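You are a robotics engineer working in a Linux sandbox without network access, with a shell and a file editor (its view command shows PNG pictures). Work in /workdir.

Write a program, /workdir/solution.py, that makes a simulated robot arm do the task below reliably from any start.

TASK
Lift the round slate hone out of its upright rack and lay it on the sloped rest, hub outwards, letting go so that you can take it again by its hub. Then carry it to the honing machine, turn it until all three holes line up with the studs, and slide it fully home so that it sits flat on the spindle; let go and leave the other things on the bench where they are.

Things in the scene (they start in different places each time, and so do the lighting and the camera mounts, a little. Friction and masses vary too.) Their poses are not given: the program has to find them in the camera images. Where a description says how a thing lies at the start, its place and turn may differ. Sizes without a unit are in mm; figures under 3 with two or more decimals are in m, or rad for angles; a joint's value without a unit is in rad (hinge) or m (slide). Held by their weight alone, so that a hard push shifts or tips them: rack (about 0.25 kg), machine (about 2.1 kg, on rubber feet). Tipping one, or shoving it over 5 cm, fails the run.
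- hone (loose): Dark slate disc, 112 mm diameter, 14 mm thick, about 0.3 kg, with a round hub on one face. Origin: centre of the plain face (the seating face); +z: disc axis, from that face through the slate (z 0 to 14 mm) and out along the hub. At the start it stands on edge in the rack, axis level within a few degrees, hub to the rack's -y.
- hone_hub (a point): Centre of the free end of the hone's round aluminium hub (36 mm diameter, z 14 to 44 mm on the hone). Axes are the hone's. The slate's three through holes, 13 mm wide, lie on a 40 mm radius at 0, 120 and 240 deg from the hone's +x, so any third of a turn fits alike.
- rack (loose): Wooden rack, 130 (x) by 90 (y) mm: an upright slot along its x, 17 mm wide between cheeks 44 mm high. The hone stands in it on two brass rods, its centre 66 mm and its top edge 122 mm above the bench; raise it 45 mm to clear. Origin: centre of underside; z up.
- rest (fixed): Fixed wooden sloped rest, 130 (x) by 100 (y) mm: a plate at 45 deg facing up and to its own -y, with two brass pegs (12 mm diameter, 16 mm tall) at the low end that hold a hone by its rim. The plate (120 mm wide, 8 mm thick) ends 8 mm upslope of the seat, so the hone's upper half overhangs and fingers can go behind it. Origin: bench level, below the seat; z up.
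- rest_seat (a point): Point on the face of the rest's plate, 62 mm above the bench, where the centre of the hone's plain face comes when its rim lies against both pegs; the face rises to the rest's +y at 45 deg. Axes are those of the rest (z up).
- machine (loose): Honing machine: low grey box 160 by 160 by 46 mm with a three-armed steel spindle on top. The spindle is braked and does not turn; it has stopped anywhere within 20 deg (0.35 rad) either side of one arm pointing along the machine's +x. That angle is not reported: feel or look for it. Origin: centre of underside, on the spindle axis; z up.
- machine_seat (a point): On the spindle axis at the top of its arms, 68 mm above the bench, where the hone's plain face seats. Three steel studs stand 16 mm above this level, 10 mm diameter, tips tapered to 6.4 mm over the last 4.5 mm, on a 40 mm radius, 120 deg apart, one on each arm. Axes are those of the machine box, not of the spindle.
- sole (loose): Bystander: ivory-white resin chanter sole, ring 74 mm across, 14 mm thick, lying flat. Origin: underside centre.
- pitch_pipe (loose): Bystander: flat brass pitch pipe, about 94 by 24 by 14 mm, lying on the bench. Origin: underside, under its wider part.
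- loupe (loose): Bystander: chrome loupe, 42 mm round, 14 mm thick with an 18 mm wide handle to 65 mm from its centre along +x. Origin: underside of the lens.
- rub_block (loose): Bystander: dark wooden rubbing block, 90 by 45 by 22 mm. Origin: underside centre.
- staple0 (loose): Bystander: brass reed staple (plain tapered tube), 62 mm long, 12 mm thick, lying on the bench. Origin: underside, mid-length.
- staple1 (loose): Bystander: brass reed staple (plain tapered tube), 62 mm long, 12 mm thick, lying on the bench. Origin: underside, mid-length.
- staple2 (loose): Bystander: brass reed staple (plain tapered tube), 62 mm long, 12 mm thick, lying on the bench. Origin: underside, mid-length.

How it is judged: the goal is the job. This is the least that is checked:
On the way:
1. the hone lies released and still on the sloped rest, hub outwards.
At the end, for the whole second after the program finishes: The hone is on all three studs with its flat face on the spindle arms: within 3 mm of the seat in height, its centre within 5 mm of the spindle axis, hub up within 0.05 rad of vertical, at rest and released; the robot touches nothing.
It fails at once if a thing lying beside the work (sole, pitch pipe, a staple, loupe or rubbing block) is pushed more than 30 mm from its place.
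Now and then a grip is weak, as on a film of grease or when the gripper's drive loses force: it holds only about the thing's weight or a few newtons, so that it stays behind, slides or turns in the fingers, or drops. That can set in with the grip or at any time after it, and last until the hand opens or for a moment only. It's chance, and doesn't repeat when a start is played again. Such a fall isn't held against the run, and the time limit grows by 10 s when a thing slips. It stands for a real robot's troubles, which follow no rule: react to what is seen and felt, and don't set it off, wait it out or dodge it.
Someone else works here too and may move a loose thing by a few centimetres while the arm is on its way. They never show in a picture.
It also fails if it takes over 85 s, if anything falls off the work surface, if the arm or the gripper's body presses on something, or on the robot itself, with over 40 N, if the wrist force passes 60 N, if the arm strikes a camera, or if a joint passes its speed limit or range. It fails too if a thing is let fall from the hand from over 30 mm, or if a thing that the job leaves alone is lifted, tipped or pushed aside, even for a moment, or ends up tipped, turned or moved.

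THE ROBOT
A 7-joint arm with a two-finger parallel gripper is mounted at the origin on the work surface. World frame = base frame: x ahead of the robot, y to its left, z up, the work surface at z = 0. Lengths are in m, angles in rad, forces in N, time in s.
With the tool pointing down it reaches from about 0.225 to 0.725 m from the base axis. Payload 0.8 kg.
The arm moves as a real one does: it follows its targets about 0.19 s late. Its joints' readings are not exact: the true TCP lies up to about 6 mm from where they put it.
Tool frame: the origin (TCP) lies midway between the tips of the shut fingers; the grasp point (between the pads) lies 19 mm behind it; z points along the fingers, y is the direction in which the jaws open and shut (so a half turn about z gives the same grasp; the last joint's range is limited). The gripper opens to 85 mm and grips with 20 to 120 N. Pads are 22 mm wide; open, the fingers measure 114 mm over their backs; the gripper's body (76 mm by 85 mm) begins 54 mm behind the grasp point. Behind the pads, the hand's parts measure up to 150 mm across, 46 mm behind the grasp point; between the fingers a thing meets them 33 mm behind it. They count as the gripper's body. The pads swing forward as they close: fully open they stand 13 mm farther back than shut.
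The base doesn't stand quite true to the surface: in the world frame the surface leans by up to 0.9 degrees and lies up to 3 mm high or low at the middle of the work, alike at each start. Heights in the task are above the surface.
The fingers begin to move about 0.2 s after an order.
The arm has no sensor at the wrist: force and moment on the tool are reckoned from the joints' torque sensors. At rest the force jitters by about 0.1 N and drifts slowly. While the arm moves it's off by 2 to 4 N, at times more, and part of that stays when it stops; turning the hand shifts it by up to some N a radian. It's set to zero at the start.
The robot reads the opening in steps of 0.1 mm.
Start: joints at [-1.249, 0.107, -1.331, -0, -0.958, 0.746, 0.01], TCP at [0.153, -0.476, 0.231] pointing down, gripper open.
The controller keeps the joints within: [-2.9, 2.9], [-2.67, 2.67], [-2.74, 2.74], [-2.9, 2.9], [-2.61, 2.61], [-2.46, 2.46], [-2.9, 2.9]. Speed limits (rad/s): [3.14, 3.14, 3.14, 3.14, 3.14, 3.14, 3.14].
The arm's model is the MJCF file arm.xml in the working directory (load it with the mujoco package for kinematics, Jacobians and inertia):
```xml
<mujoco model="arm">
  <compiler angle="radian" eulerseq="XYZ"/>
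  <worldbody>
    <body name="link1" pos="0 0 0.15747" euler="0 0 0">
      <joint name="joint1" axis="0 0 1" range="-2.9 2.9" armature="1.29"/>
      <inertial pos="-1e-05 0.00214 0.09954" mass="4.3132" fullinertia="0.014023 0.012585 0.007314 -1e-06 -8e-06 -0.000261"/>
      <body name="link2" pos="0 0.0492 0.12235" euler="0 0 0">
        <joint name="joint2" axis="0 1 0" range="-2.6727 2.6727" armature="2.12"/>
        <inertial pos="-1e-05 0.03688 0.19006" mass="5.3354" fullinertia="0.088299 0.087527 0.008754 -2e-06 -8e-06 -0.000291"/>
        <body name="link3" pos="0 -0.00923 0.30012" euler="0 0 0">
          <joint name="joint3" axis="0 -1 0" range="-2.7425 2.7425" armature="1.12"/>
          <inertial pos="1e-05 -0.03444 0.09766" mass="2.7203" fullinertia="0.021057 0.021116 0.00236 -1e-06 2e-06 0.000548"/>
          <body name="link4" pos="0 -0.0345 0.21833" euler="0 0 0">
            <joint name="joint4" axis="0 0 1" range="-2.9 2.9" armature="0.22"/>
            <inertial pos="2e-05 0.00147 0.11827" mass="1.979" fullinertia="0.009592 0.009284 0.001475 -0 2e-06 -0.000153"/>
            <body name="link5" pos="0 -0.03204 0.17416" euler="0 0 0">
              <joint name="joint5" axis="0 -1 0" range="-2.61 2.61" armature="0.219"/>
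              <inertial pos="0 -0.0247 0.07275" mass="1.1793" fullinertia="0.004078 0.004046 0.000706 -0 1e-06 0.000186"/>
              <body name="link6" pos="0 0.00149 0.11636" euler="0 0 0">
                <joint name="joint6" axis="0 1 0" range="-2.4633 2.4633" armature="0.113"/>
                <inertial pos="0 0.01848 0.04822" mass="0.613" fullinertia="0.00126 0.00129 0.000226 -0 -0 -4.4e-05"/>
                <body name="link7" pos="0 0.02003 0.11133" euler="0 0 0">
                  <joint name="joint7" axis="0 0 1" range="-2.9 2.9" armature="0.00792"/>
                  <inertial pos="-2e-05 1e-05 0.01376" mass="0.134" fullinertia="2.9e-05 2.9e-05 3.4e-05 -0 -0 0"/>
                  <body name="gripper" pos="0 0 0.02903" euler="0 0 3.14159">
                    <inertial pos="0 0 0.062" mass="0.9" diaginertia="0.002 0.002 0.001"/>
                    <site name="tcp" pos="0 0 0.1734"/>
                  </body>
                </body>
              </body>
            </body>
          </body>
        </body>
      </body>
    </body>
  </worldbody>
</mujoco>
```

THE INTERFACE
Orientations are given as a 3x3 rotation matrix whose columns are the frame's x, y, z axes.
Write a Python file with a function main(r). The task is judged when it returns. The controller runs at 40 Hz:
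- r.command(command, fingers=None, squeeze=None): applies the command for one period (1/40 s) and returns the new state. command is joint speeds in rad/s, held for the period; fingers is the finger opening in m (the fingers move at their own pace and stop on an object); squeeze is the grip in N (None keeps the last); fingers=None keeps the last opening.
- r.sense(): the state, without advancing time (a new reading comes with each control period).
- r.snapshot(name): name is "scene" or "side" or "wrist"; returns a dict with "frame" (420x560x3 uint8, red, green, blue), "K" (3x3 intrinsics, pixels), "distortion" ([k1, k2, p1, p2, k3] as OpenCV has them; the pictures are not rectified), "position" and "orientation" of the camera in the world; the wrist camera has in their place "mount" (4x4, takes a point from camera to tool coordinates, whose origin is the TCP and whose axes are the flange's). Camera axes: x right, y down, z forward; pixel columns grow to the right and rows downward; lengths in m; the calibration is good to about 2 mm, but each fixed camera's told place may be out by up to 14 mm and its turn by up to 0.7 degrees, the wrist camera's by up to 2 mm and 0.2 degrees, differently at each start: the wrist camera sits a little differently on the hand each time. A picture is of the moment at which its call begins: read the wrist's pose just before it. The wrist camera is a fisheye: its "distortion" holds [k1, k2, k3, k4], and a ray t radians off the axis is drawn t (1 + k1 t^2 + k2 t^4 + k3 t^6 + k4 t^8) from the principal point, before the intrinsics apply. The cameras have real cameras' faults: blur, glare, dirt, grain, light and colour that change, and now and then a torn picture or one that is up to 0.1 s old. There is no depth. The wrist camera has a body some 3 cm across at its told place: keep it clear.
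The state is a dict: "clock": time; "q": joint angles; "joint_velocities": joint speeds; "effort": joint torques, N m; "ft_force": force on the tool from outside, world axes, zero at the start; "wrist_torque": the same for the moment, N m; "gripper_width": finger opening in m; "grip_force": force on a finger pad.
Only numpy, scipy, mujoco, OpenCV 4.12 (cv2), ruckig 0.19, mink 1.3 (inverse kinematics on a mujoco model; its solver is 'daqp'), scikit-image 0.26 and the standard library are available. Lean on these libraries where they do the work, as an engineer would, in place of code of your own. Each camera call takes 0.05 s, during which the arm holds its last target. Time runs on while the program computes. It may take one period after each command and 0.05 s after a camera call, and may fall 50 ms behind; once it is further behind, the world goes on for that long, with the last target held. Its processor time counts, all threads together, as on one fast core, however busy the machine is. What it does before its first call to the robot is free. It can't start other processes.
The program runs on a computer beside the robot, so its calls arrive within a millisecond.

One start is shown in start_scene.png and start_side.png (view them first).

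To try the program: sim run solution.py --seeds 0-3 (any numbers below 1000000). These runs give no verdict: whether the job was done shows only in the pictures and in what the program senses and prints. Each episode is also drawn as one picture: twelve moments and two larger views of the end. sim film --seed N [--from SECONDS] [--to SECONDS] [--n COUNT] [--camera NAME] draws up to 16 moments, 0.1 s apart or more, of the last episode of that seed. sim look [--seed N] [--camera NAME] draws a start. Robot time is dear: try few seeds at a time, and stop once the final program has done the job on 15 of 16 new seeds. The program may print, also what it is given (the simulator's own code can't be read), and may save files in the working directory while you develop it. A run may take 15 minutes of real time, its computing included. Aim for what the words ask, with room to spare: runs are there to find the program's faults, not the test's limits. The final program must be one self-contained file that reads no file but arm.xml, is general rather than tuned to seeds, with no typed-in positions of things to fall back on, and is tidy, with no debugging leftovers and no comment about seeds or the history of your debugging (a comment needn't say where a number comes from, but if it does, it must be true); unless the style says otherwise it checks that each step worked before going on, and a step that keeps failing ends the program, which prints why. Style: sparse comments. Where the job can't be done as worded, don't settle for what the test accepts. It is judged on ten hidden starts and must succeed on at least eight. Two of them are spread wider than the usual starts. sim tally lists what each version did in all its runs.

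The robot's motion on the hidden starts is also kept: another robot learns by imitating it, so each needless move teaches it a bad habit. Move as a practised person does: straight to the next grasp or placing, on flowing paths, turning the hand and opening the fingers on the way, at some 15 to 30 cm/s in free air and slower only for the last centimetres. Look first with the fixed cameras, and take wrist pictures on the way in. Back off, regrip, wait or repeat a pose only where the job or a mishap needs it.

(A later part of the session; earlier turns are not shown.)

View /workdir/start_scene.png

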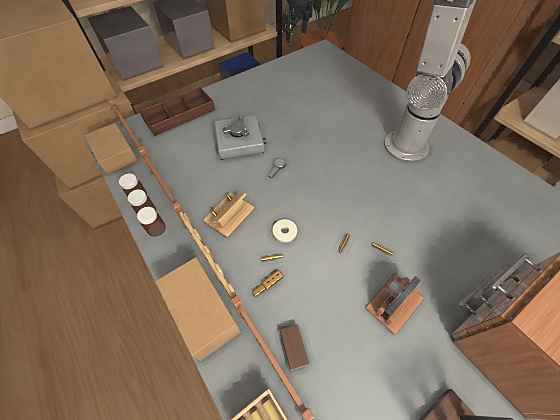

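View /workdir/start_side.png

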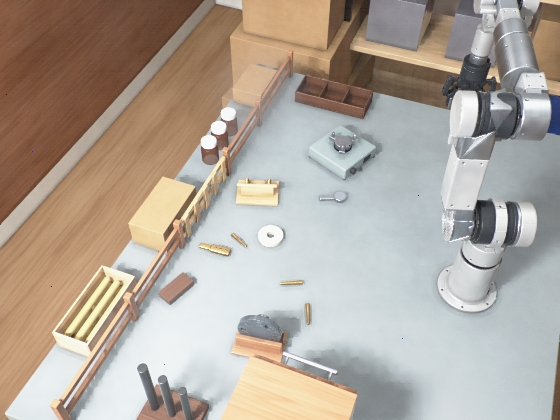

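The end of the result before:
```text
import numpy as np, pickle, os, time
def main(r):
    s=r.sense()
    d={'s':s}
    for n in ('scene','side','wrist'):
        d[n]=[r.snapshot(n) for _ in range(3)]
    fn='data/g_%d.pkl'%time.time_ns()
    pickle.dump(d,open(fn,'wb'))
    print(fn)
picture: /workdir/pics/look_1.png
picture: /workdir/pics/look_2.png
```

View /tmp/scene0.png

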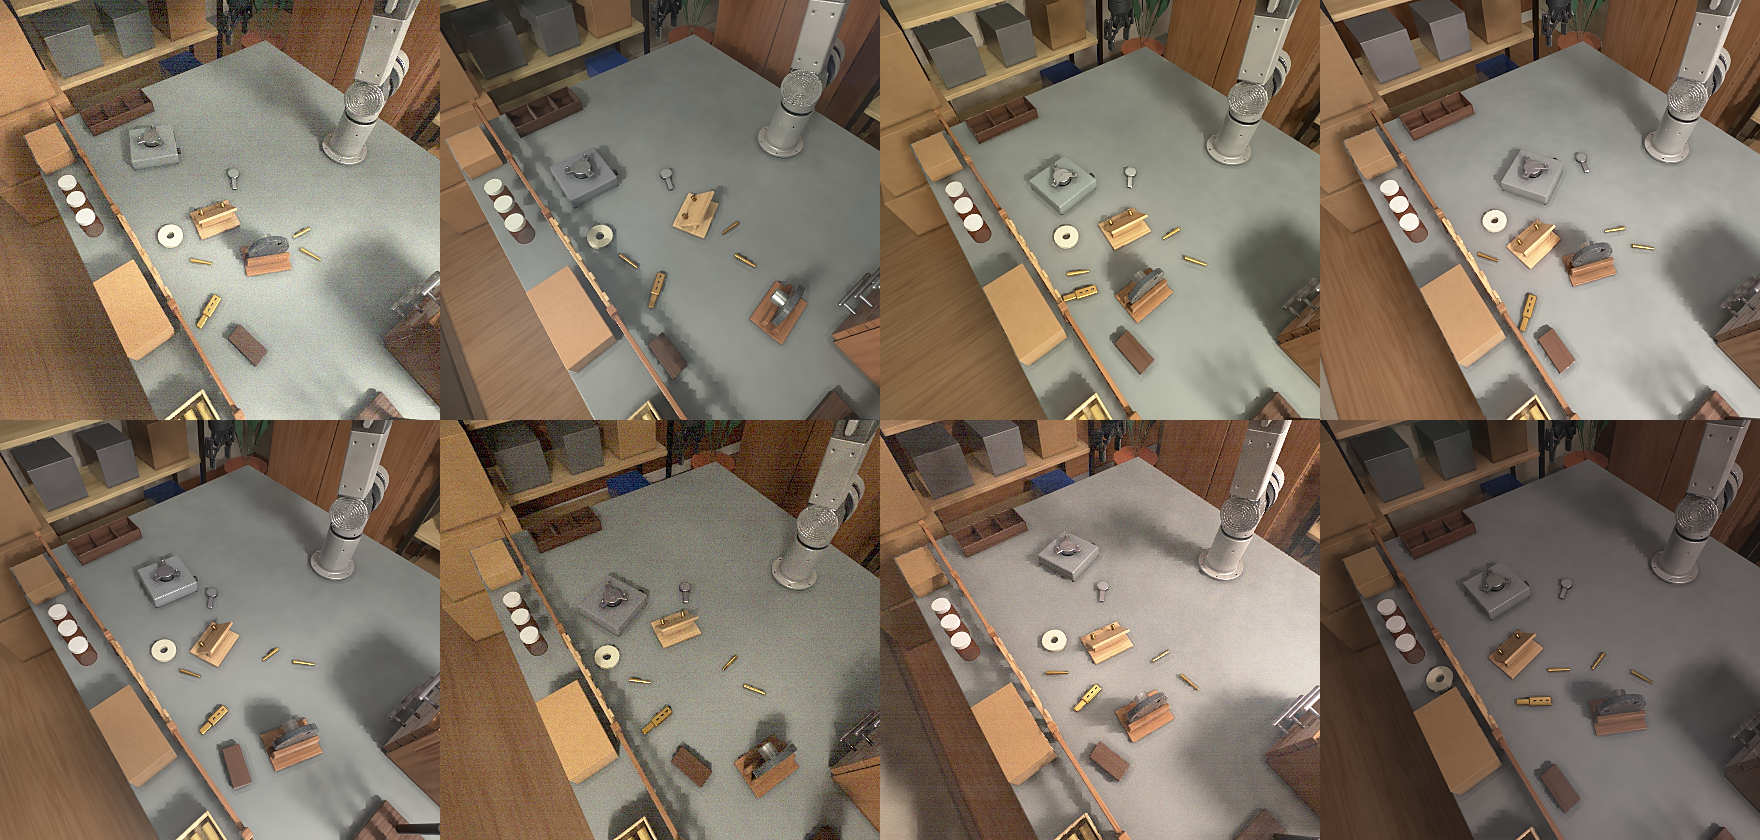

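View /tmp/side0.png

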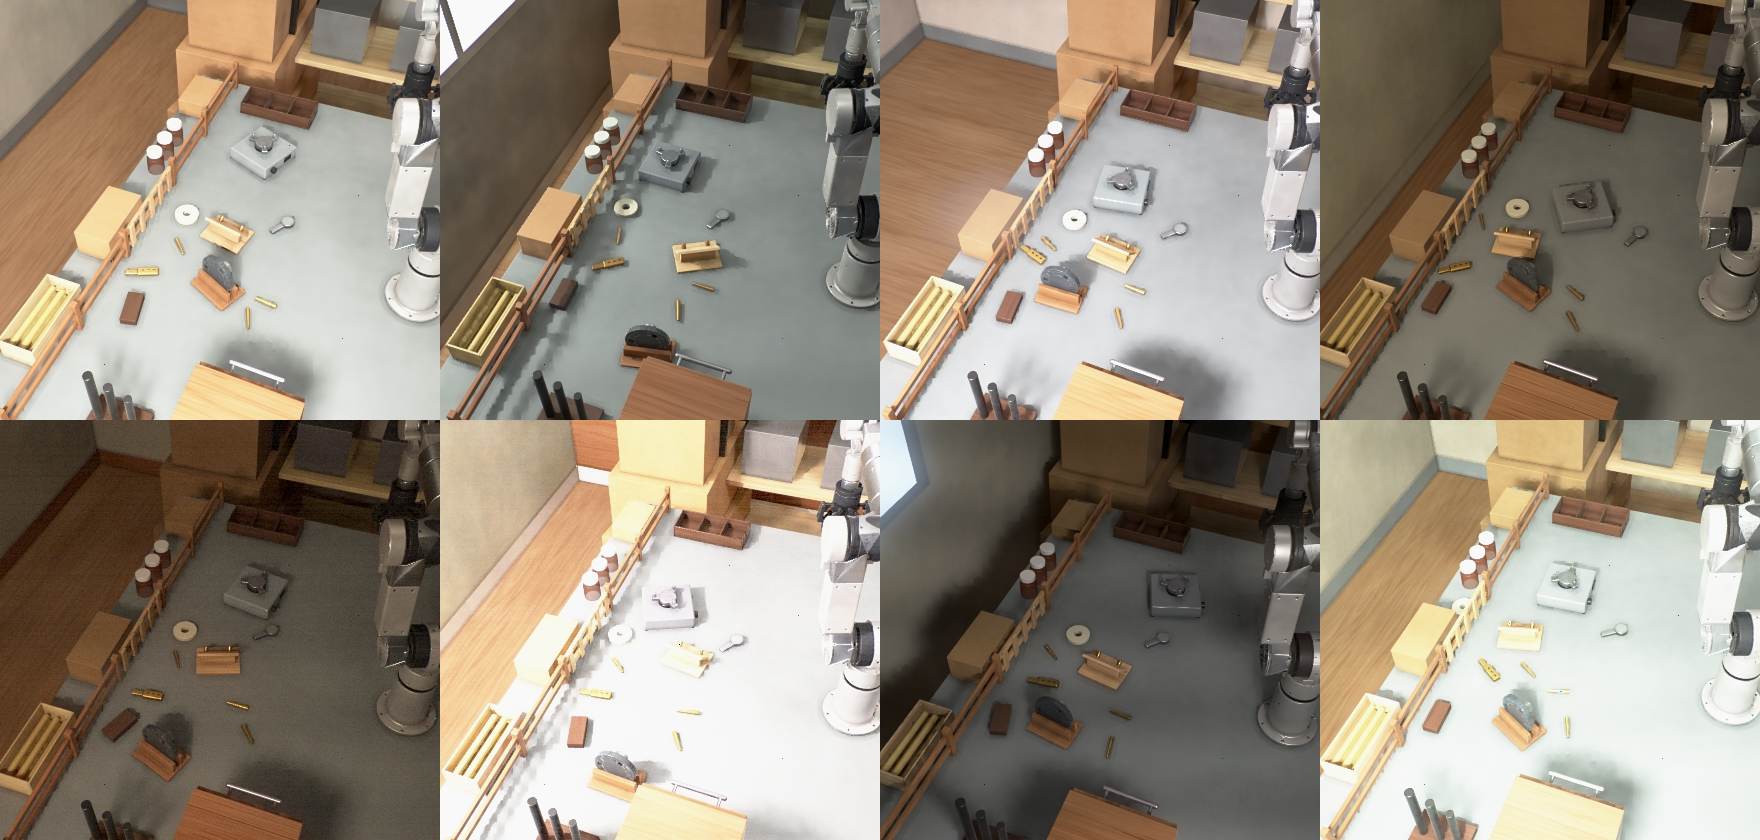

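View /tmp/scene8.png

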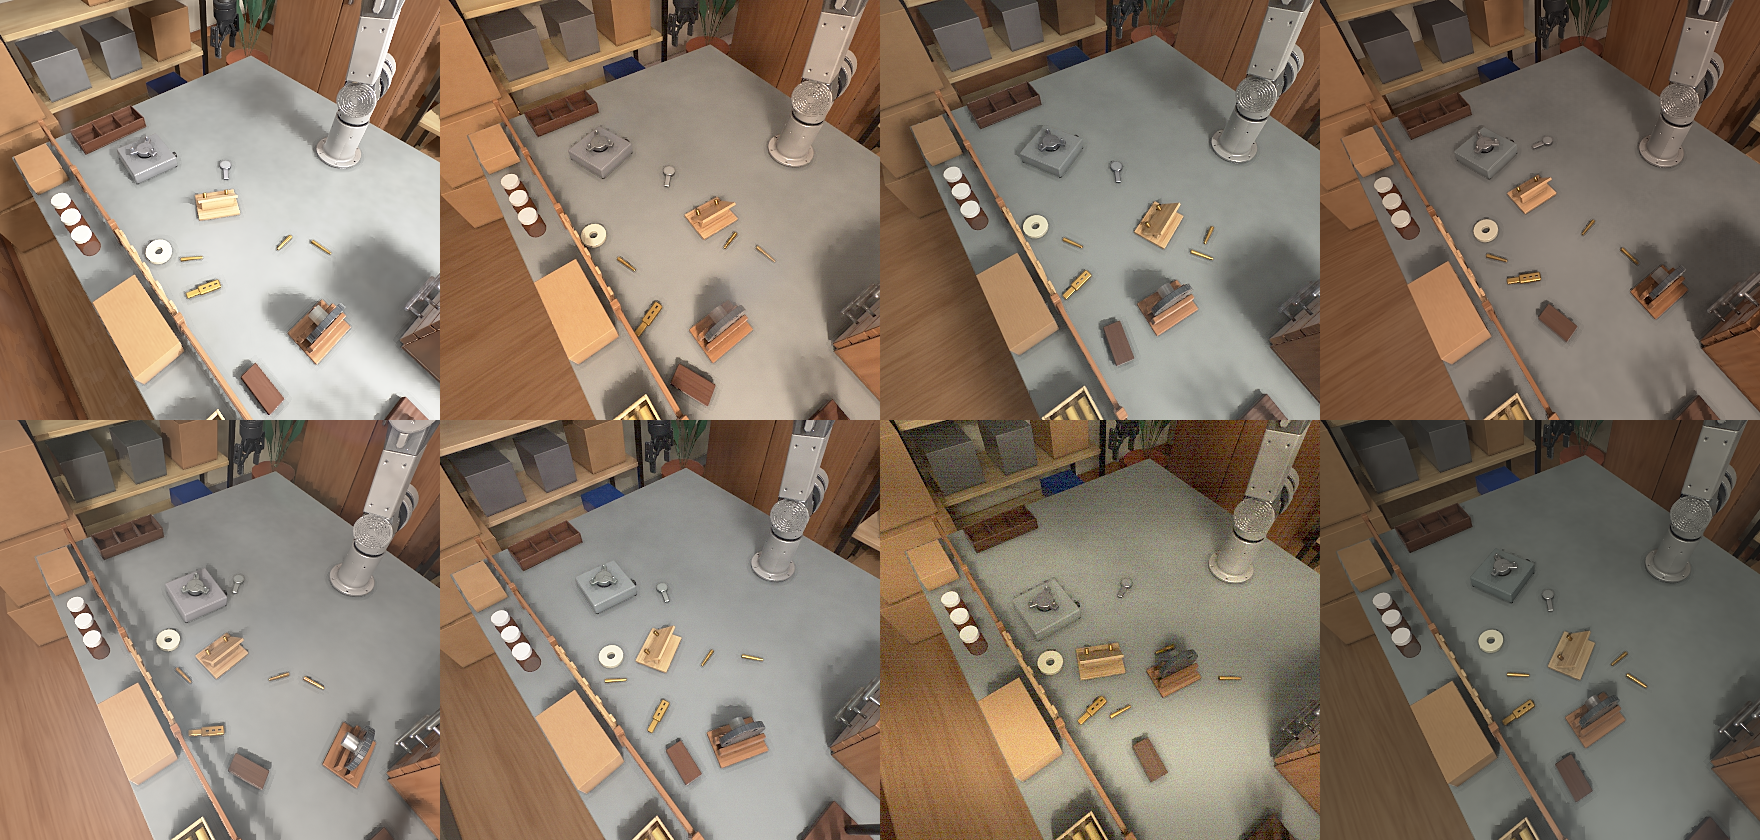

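```bash
cd /workdir; cat > dev/ortho.py <<'E'
import pickle,cv2,numpy as np
def proj(c,P):
    pc=(P-c['position'])@np.array(c['orientation'])
    uv,_=cv2.projectPoints(pc.reshape(-1,1,3),np.zeros(3),np.zeros(3),np.array(c['K']),np.array(c['distortion']))
    return uv.reshape(P.shape[:-1]+(2,))
out=[]
for i in (0,1,3,12):
    d=pickle.load(open(f'data/s{i}.pkl','rb'))
    X,Y=np.meshgrid(np.arange(0,0.9,.002),np.arange(0.7,-0.6,-.002))
    uv=proj(d['scene'][0],np.stack([X,Y,0*X],-1)).astype(np.float32)
    im=cv2.remap(d['scene'][0]['frame'][...,::-1].copy(),uv[...,0],uv[...,1],cv2.INTER_CUBIC)
    im[::50]//=2; im[:,::50]//=2
    out.append(im)
cv2.imwrite('/tmp/a.png',np.hstack(out))
E
python3 dev/ortho.py; python3 -c "
import cv2;print(cv2.imread('pics/look_2.png').shape)"
```

View /tmp/a.png

View /workdir/pics/look_1.png

```text
(420, 560, 3)
```

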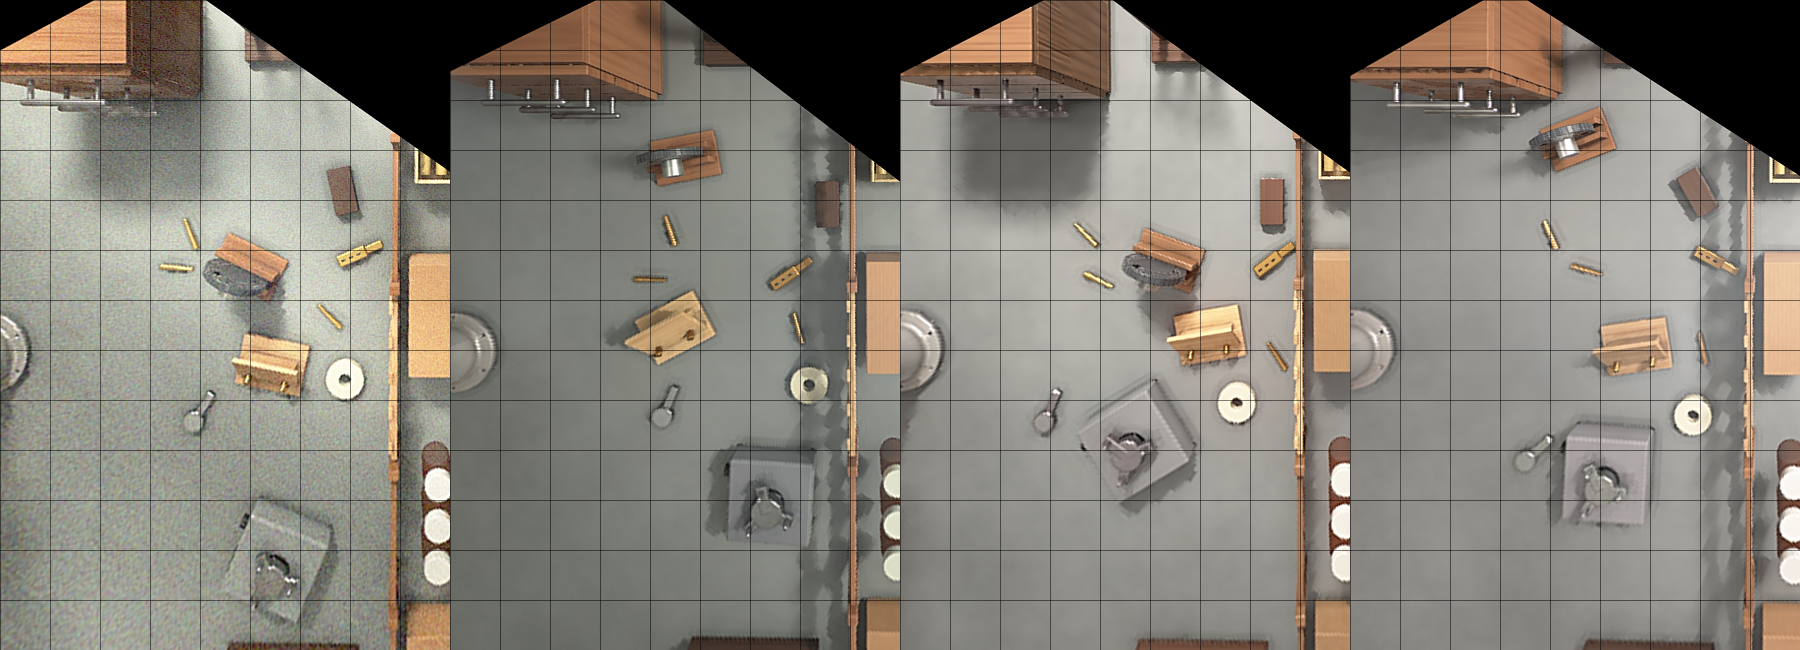

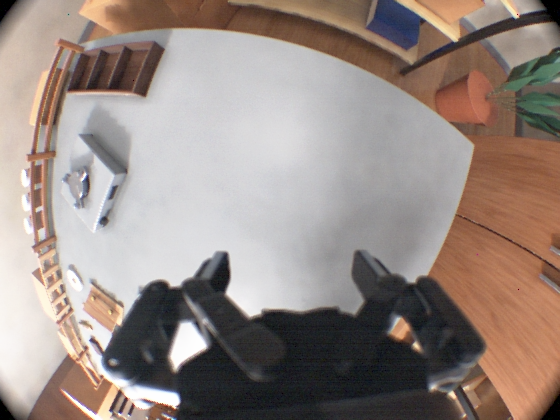

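```bash
cd /workdir; cat > dev/tour.py <<'E'
import numpy as np, pickle, time, mujoco, mink
from scipy.spatial.transform import Rotation as Rot
m=mujoco.MjModel.from_xml_path('arm.xml'); d=mujoco.MjData(m)
def fk(q):
    d.qpos[:]=q; mujoco.mj_kinematics(m,d); T=np.eye(4); T[:3,:3]=d.site_xmat[0].reshape(3,3); T[:3,3]=d.site_xpos[0]; return T
cfg=mink.Configuration(m); task=mink.FrameTask('tcp','site',1.,.3); post=mink.PostureTask(m,1e-3)
def main(r):
    s=r.sense(); cfg.update(s['q']); post.set_target(s['q']); log=[]; pics=[]
    def go(p,yaw,tilt=0,f=None):
        nonlocal s
        T=fk(cfg.q); R0=Rot.from_matrix(T[:3,:3]); R1=Rot.from_euler('xz',[180+tilt,yaw],degrees=True)
        rv=(R1*R0.inv()).as_rotvec(); n=int(40*max(.8,np.linalg.norm(p-T[:3,3])/.18,np.linalg.norm(rv)/.7))
        for i in range(n+24):
            u=min(1,(i+1)/n); u=u**3*(10-15*u+6*u*u)
            G=np.eye(4); G[:3,:3]=(Rot.from_rotvec(rv*u)*R0).as_matrix(); G[:3,3]=T[:3,3]+u*(p-T[:3,3])
            task.set_target(mink.SE3.from_matrix(G)); q0=cfg.q.copy()
            for _ in range(2): cfg.integrate_inplace(mink.solve_ik(cfg,[task],.025,'daqp',1e-6),.025)
            s=r.command((cfg.q-q0)*40,fingers=f); log.append((s,cfg.q.copy()))
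        c=r.snapshot('wrist'); c['T']=fk(s['q']); pics.append(c)
        print(np.round(s['q'],2),np.round((s['q']-cfg.q)*1e3,1),np.round(s['ft_force'],1),s['gripper_width'])
    for n in('scene','side'): pics.append(r.snapshot(n))
    A=np.array
    go(A([.42,-.25,.13]),0); go(A([.42,-.15,.105]),0); go(A([.35,-.15,.08]),0); go(A([.49,-.08,.11]),-90,0)
    go(A([.55,-.06,.12]),10,45); go(A([.54,.03,.10]),10); go(A([.46,.02,.05]),10); go(A([.54,.04,.14]),10,-30)
    go(A([.48,.10,.16]),-20,30); go(A([.47,.2,.15]),-20);go(A([.54,.18,.15]),-20); go(A([.49,.27,.15]),-20,-20,f=.036)
    pickle.dump((pics,log),open('data/tour.pkl','wb'))
E
sim run dev/tour.py --seeds 3; python3 - <<'E'
import pickle,cv2,numpy as np
p,l=pickle.load(open('data/tour.pkl','rb'))
ims=[c['frame'][...,::-1] for c in p[2:]]
cv2.imwrite('/tmp/a.png',np.vstack([np.hstack(ims[i:i+3]) for i in range(0,12,3)]))
E
```

View /tmp/a.png

```text
seed 3: ran (24.4 s)
  peaks (forces smoothed over 0.04 s; joint_speed as a share of its limit): {'wrist_N': 1.29, 'joint_speed': 0.5}; upsets: ['machine was moved 25 mm at 1.4 s']
  printed:
    [-0.53  0.12 -1.54 -0.   -0.9   0.57 -0.53] [-0.4 -0.1 11.9 -1.4  3.   0.3 -0. ] [-3.9 -1.2 -2.1] 0.08539999999999999
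    [-0.33  0.01 -1.7  -0.   -0.93  0.49 -0.33] [-0.7  0.2 12.2 -1.5  3.2  0.3 -0. ] [-2.5 -0.7 -1.1] 0.08539999999999999
    [-0.39 -0.17 -1.92 -0.   -0.98  0.4  -0.39] [ 0.   0.3 12.2 -1.5  3.2  0.3  0. ] [ 0.1 -0.  -1.7] 0.08539999999999999
    [-0.15  0.16 -1.54 -0.   -0.88  0.55  1.42] [-0.1  0.2 11.8 -1.1  3.   0.2 -0. ] [-1.1 -2.3 -2.9] 0.08539999999999999
    [-0.52  0.75 -0.98  0.61 -0.88  1.01 -0.64] [-0.1 -0.2 11.9 -1.3  3.2  0.2 -0. ] [-3.4 -1.5 -3.2] 0.08539999999999999
    [ 0.06  0.3  -1.4  -0.   -0.85  0.58 -0.11] [-1.2 -1.1 12.1 -0.6  2.7  0.6 -0.2] [-2.3 -0.  -2.1] 0.08539999999999999
    [ 0.05  0.12 -1.71 -0.   -0.88  0.41 -0.12] [-0.1  0.3 12.3 -1.2  3.4  0.3  0.1] [-2.6  0.1 -1.8] 0.08539999999999999
    [ 0.45  0.34 -1.38 -0.5  -0.9   0.66  0.32] [-1.  -0.5 11.3 -0.7  3.1 -0.1 -0.1] [-3.1 -1.5 -2.3] 0.08539999999999999
    [-0.21 -0.06 -1.75  0.53 -0.95  0.43  0.05] [ 0.3 -1.  12.2 -1.8  3.1  0.4  0.1] [ 0.2 -2.3 -1.6] 0.08539999999999999
    [ 0.41  0.18 -1.42 -0.   -0.93  0.6   0.76] [-1.5 -0.6 11.2 -0.5  2.7 -0.1 -0.2] [-2.2  0.  -1.9] 0.08539999999999999
    [ 0.33  0.35 -1.23 -0.   -0.87  0.68  0.68] [ 0.2 -0.4 11.8 -1.7  3.   0.3  0. ] [-2.2 -1.1 -1.3] 0.08539999999999999
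    [ 0.65  0.63 -0.92 -0.2  -0.88  1.    0.96] [-1.2 -0.6 11.7 -1.1  3.3 -0.  -0.1] [ 0.9 -0.5 -2.4] 0.03598
seed 3 drawn, picture: /workdir/pics/film_17_3.png
1 run
```

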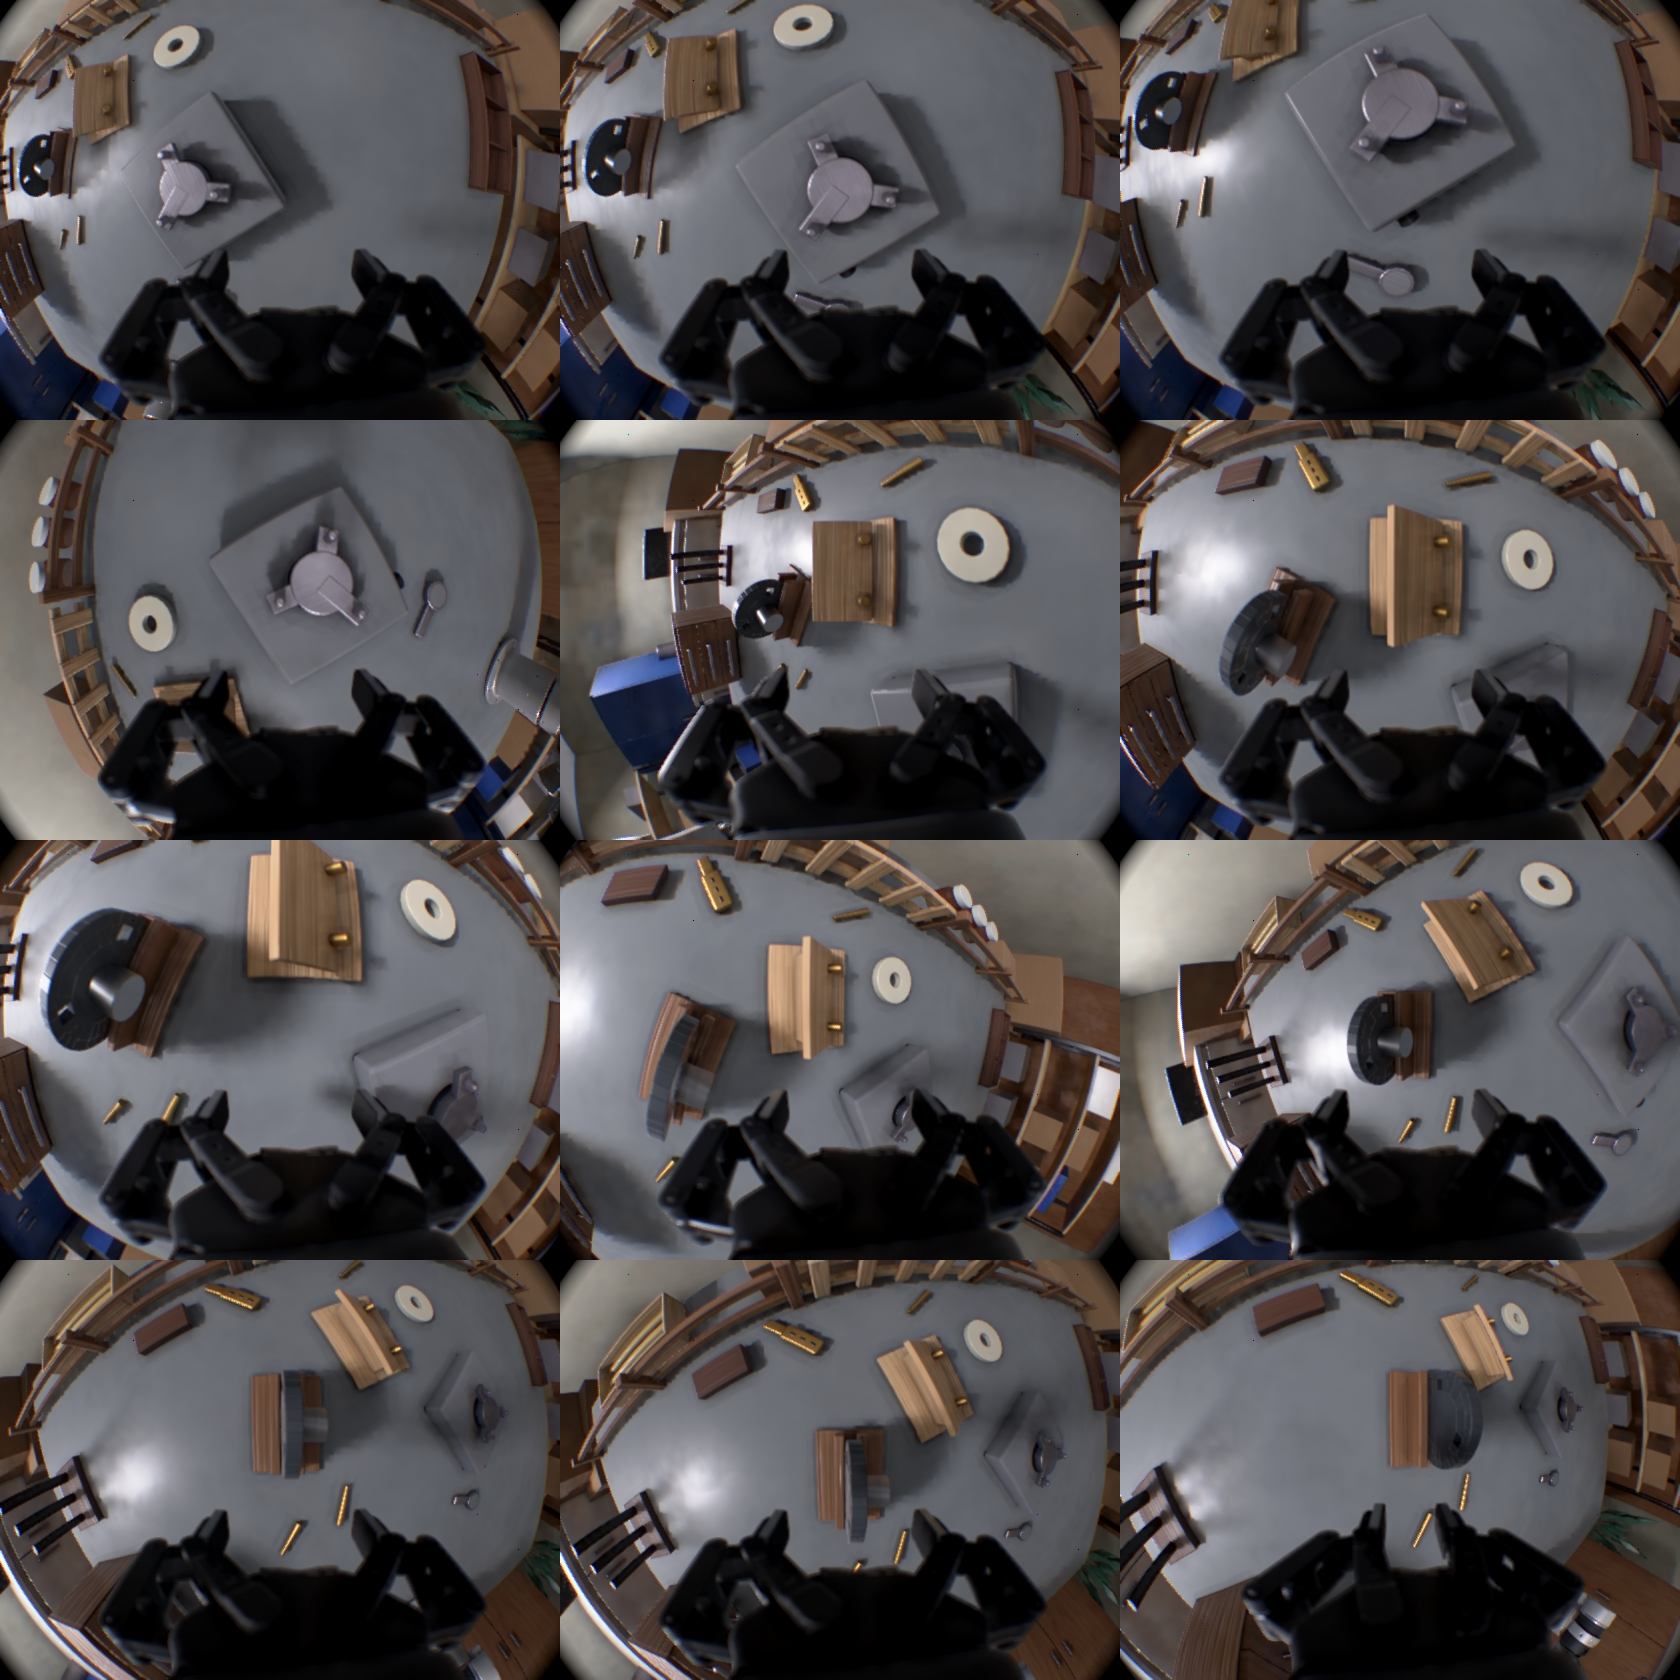

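```bash
cd /workdir; python3 - <<'E'
import pickle,cv2,numpy as np
np.set_printoptions(suppress=True,precision=1,linewidth=150)
p,l=pickle.load(open('data/tour.pkl','rb'))
for i in list(range(0,20,2))+list(range(20,110,8)): print(l[i][0]['clock'],(l[i][0]['q']-l[i][1])*1e3,l[i][0]['joint_velocities']*1e3,l[i][0]['ft_force'])
def crop(i,x,y,w=90): 
    f=p[2+i]['frame'][...,::-1]; f=cv2.getRectSubPix(f.copy(),(2*w,2*w),(x,y)); f=(255*(f/255.)**.7).astype(np.uint8); return cv2.resize(f,(600,600),interpolation=cv2.INTER_CUBIC)
ims=[crop(1,285,185,70),crop(3,320,160,70),crop(6,440,270,60),crop(4,298,150,70),crop(5,295,155,80),crop(7,245,160,70),crop(6,120,140,90),crop(9,288,165,70),crop(10,292,220,70)]
cv2.imwrite('/tmp/a.png',np.vstack([np.hstack(ims[i:i+3]) for i in range(0,9,3)]))
E
```

View /tmp/a.png

```text
0.125 [ 0. -0.  0.  0.  0.  0.  0.] [-3.   2.  -0.6 -2.  -1.  -2.8 -0.5] [-1.  -0.3 -0.9]
0.175 [-0.3  0.2  0.3  0.   0.   0.2  0.3] [ 3.4  0.  -0.   1.9 -1.2  2.6 -1.4] [-1.2 -0.1 -0.8]
0.225 [-1.3  0.9  1.4  0.1  0.2  0.8  1.4] [-0.9  0.5  1.  -0.1 -1.1 -1.6  0.3] [-1.5 -0.2 -0.6]
0.275 [-3.9  2.3  3.6  0.1  0.6  2.   3.7] [-2.  -1.2 -1.1 -4.2 -1.  -2.1 -0.1] [-1.   0.2 -0.2]
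0.325 [-8.   4.4  7.2 -0.1  1.2  4.1  6.9] [ 11.4  -7.7  -0.8  -2.9  -2.9   2.  -21.7] [-0.9 -0.5 -0.1]
0.375 [-12.9   7.1  12.6  -0.1   2.1   6.9  11. ] [ 36.8 -21.2  -1.    0.2  -2.4 -12.  -38. ] [-1.2 -0.3 -1.8]
0.425 [-18.8  10.2  19.8  -0.1   3.2   9.5  16. ] [ 66.1 -35.9  -0.4  -1.3   0.3 -38.9 -61.9] [-0.9 -0.2 -2.3]
0.475 [-25.7  13.6  28.6  -0.2   4.9  12.3  21.8] [ 95.1 -62.6 -24.2  -2.8   9.  -59.7 -88.8] [-1.1 -1.6 -1.8]
0.525 [-33.3  16.5  36.9  -0.3   6.7  15.3  28.1] [ 135.7  -85.2  -79.9   -1.3   -4.1  -61.8 -122.8] [-1.4 -2.  -1.1]
0.575 [-41.4  19.7  44.   -0.3   8.4  18.8  34.7] [ 180.   -92.6 -137.7   -1.8   -0.5  -83.  -157.3] [-2.  -2.8 -0.4]
0.625 [-50.   23.1  50.   -0.6   9.8  21.8  41.4] [ 223.7 -107.  -180.1   -3.3  -22.1 -103.5 -194.3] [-1.3 -2.4 -1.6]
0.825 [-85.5  28.7  65.6  -0.9   8.8  32.   65.6] [ 424.2 -165.6 -285.6   -1.4  -35.1 -166.2 -336.6] [-1.7 -2.3 -2.2]
1.025 [-114.3   17.8   62.9   -0.7    2.5   34.1   80.2] [ 603.8 -134.9 -301.2    0.5   -6.2 -188.2 -431.4] [-1.1 -1.3 -1. ]
1.225 [-124.1   -5.6   43.4   -0.2   -9.8   28.5   84.2] [ 695.6  -18.6 -220.8    1.5   42.2 -165.8 -468.7] [-1.9 -1.9 -1.9]
1.425 [-110.3  -29.3   19.8    0.2  -16.7   18.2   78.4] [ 657.6  109.   -81.9    0.3   97.4 -118.4 -450. ] [-1.3 -1.4 -0.7]
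1.625 [-79.  -35.5   3.8   0.7 -16.8   8.9  62. ] [ 506.4  171.4    5.4   -1.3  114.4  -66.1 -374.4] [-2.1 -1.2 -2.1]
1.825 [-41.8 -25.3  -2.2   0.9 -10.7   3.4  36.8] [ 304.5  143.2   53.1   -0.4   84.6  -26.8 -244.1] [-3.1  0.1 -1.5]
2.025 [-12.8  -9.4   5.8  -0.5  -1.7   1.   12.3] [ 107.2   74.2   43.1   -4.4   36.9   -6.7 -100.4] [-2.3 -0.8 -3. ]
2.225 [-2.7 -1.9 10.6 -1.3  2.   0.5  2. ] [ 15.7  15.6  10.3  -2.9   7.7  -2.5 -19.2] [-3.6  0.1 -2. ]
2.425 [-1.1 -0.5 11.7 -1.4  2.8  0.4  0.2] [ 3.6  2.8  2.3  0.9  1.8 -0.4 -2.7] [-3.4 -1.2 -1.9]
2.625 [-0.5 -0.2 11.9 -1.4  3.   0.3  0. ] [ 3.1  1.5  2.7  0.6  1.6  0.4 -0.3] [-3.5 -0.9 -1.9]
2.875 [-8.6  6.4 21.3 -1.6  4.7  4.7 -8.7] [13.2 -0.2 -0.8 -2.1  2.  -7.3  0.1] [-3.6 -2.1 -1.4]
```

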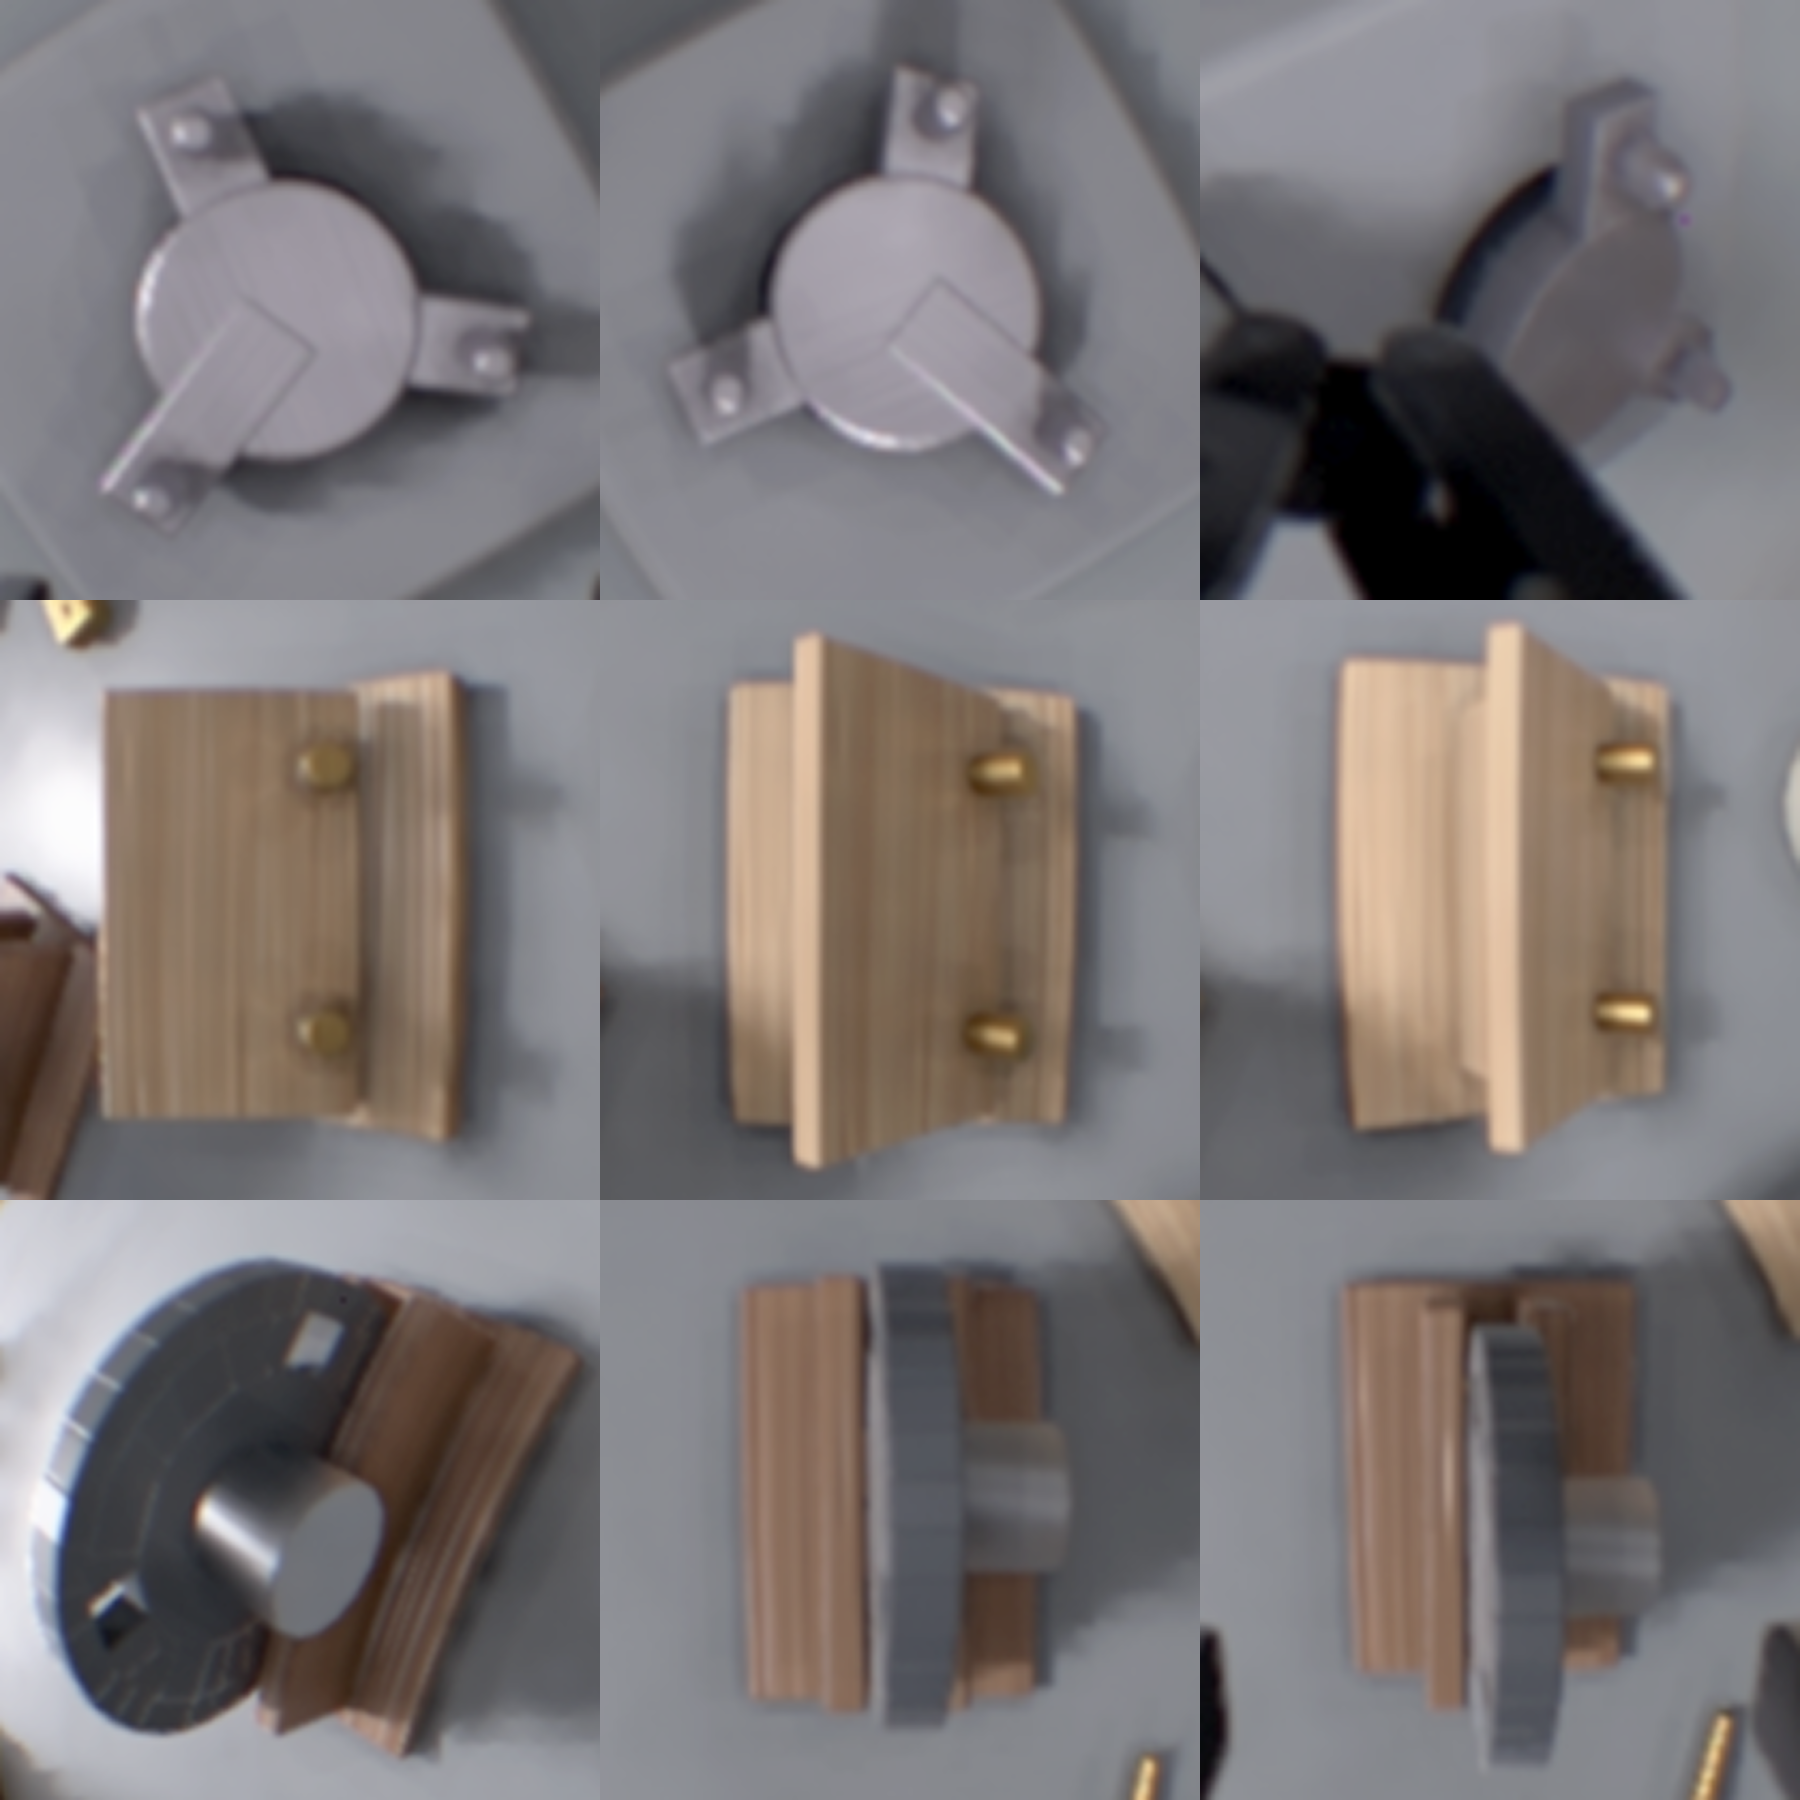

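```bash
cd /workdir; cat > dev/tri.py <<'E'
import pickle,cv2,numpy as np
np.set_printoptions(suppress=True,precision=1,linewidth=150)
p,l=pickle.load(open('data/tour.pkl','rb'))
C=[(1,285,185,70),(3,320,160,70),(6,440,270,60),(4,298,150,70),(5,295,155,80),(7,245,160,70),(6,120,140,90),(9,288,165,70),(10,292,220,70)]
def ray(X,Y):
    i,x,y,w=C[Y//600*3+X//600]; c=p[2+i]
    uv=np.array([x+(X%600-299.5)*w/300,y+(Y%600-299.5)*w/300])
    n=cv2.fisheye.undistortPoints(uv.reshape(1,1,2),np.array(c['K']),np.array(c['distortion']))[0,0]
    T=c['T']@c['mount']; d=T[:3,:3]@np.r_[n,1]; return T[:3,3],d/np.linalg.norm(d)
def tri(n,*px):
    A=0;b=0;rs=[ray(*q) for q in px]
    for o,d in rs: M=np.eye(3)-np.outer(d,d);A=A+M;b=b+M@o
    P=np.linalg.solve(A,b); print(n,P*1e3,[round(1e3*np.linalg.norm(np.cross(P-o,d)),1) for o,d in rs]); return P*1e3
a=tri('plate top far',(105,690),(820,633),(1521,623)); b=tri('plate top near',(103,1116),(820,1168),(1521,1152))
ex=(a-b)/np.linalg.norm(a-b); ey=np.cross([0,0,1],ex); R=np.array([ex,ey,np.cross(ex,ey)]); o=(a+b)/2-R.T@[0,5.66,67.66]; print(np.linalg.norm(a-b),o,np.degrees(np.arctan2(ex[1],ex[0])))
for n,px in dict(basefarback=[(731,685),(1343,660)],basenearback=[(735,1122),(1355,1130)],basefarfront=[(450,672),(1074,697),(1667,686)],basenearfront=[(445,1138),(1064,1122),(1662,1092)],peg1=[(327,765),(1025,770),(1655,760)],peg2=[(326,1031),(1020,1038),(1652,1014)],platelow=[(357,692),(1000,700),(1612,690)]).items(): print('   ',R@(tri(n,*px)-o))
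print('spindle')
S=[tri('c',(277,319),(906,311)),tri('a',(137,108),(670,368)),tri('a',(220,76),(706,444)),tri('b',(528,312),(898,66)),tri('b',(513,396),(979,86)),tri('s',(190,132),(727,397)),tri('s',(489,360),(950,108)),tri('s',(150,499),(1075,446))]
for s in S: print(s-S[0],np.linalg.norm((s-S[0])[:2]))
def onz(px,z):
    o,d=ray(*px); return (o+d*(z-o[2])/d[2])*1e3
for z in(.008,.012):
  q=[onz(x,z) for x in[(745,1288),(750,1696),(1035,1690),(1036,1290),(1345,1283),(1356,1670),(1618,1662),(1634,1285)]]; print(z,np.array(q),np.linalg.norm(q[0]-q[1]),np.linalg.norm(q[1]-q[2]))
ex=(q[4]-q[5])/np.linalg.norm(q[4]-q[5]); R=np.array([ex,np.cross([0,0,1],ex),[0,0,1]]); o=np.mean(q[4:],0)
for x in[(1425,1310),(1460,1310),(1432,1708),(1465,1708),(1530,1308),(1568,1308),(822,1276),(830,1708),(865,1708)]: print(R@(onz(x,.044)-o))
E
python3 dev/tri.py; python3 -c "
import mujoco;print(mujoco.__version__,mujoco.mj_multiRay.__doc__)"
```

```text
plate top far [675.2  65.4  73.8] [np.float64(1.6), np.float64(0.7), np.float64(0.9)]
plate top near [555.2  45.   72.9] [np.float64(0.4), np.float64(0.6), np.float64(0.6)]
121.7580568321742 [616.7  49.7   5.7] 9.635170596675302
basefarback [678.2  94.1  11.2] [np.float64(0.1), np.float64(0.1)]
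    [68.1 33.4  5. ]
basenearback [546.4  70.7  10.8] [np.float64(0.2), np.float64(0.2)]
    [-65.7  32.4   5.6]
basefarfront [693.1  -6.3  15.6] [np.float64(1.3), np.float64(0.9), np.float64(0.8)]
    [ 66.1 -68.    9.4]
basenearfront [564.2 -28.4  12.8] [np.float64(0.2), np.float64(0.9), np.float64(0.7)]
    [-64.7 -68.3   7.6]
peg1 [659.6   9.4  42.9] [np.float64(1.3), np.float64(0.5), np.float64(0.8)]
    [ 35.9 -46.9  36.9]
peg2 [589.7  -2.6  41.4] [np.float64(0.3), np.float64(0.3), np.float64(0.1)]
    [-35.1 -47.1  36. ]
platelow [683.3  16.8  24.8] [np.float64(0.8), np.float64(0.6), np.float64(0.4)]
    [ 60.3 -43.6  18.7]
spindle
c [ 465.9 -146.    53.5] [np.float64(0.6), np.float64(0.6)]
a [ 498.1 -145.7  252.3] [np.float64(6.1), np.float64(6.1)]
a [ 504.  -138.1  181.5] [np.float64(2.4), np.float64(2.4)]
b [ 468.6 -201.1   58.3] [np.float64(0.8), np.float64(0.8)]
b [ 448.6 -199.8   52. ] [np.float64(0.3), np.float64(0.3)]
s [ 505.2 -129.1   78.8] [np.float64(0.3), np.float64(0.3)]
s [ 460.  -189.4   70.9] [np.float64(0.7), np.float64(0.7)]
s [ 429.6 -118.8   68.4] [np.float64(0.6), np.float64(0.6)]
[0. 0. 0.] 0.0
[ 32.1   0.3 198.8] 32.14595975418683
[ 38.1   7.9 128. ] 38.880567259895415
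[  2.7 -55.1   4.8] 55.16085888997821
[-17.3 -53.8  -1.5] 56.55981223692143
[39.3 16.9 25.3] 42.805433126815785
[ -5.9 -43.4  17.4] 43.82500792126461
[-36.3  27.2  14.8] 45.3877692242987
0.008 [[613.9 200.7   8. ]
 [489.9 245.7   8. ]
 [460.2 157.8   8. ]
 [582.7 114.8   8. ]
 [612.1 201.1   8. ]
 [487.5 246.    8. ]
 [458.8 158.7   8. ]
 [581.  115.2   8. ]] 131.95218904543768 92.74356119196952
0.012 [[612.9 200.5  12. ]
 [490.6 244.9  12. ]
 [461.3 158.2  12. ]
 [582.1 115.8  12. ]
 [612.1 200.6  12. ]
 [489.2 244.9  12. ]
 [460.9 158.8  12. ]
 [581.4 115.9  12. ]] 130.14797632121997 91.47545708242573
[58.1 19.4 32. ]
[58.   9.8 32. ]
[-63.4  18.3  32. ]
[-63.4   8.   32. ]
[58.7 -9.5 32. ]
[ 58.8 -20.1  32. ]
[61.3 19.9 32. ]
[-60.8  18.5  32. ]
[-60.8   8.6  32. ]
3.10.0 mj_multiRay(m: mujoco._structs.MjModel, d: mujoco._structs.MjData, pnt: typing.Annotated[numpy.typing.NDArray[numpy.float64], "[3, 1]"], vec: typing.Annotated[numpy.typing.NDArray[numpy.float64], "[m, 1]"], geomgroup: typing.Annotated[numpy.typing.NDArray[numpy.uint8], "[6, 1]"] | None, flg_static: bool, bodyexclude: typing.SupportsInt | typing.SupportsIndex, geomid: typing.Annotated[numpy.typing.NDArray[numpy.int32], "[m, 1]", "flags.writeable"], dist: typing.Annotated[numpy.typing.NDArray[numpy.float64], "[m, 1]", "flags.writeable"], normal: typing.Annotated[numpy.typing.NDArray[numpy.float64], "[m, 1]", "flags.writeable"] | None, nray: typing.SupportsInt | typing.SupportsIndex, cutoff: typing.SupportsFloat | typing.SupportsIndex) -> None

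Intersect multiple rays emanating from a single point, compute normals if given. Similar semantics to mj_ray, but vec, normal and dist are arrays. Geoms further than cutoff are ignored.
```

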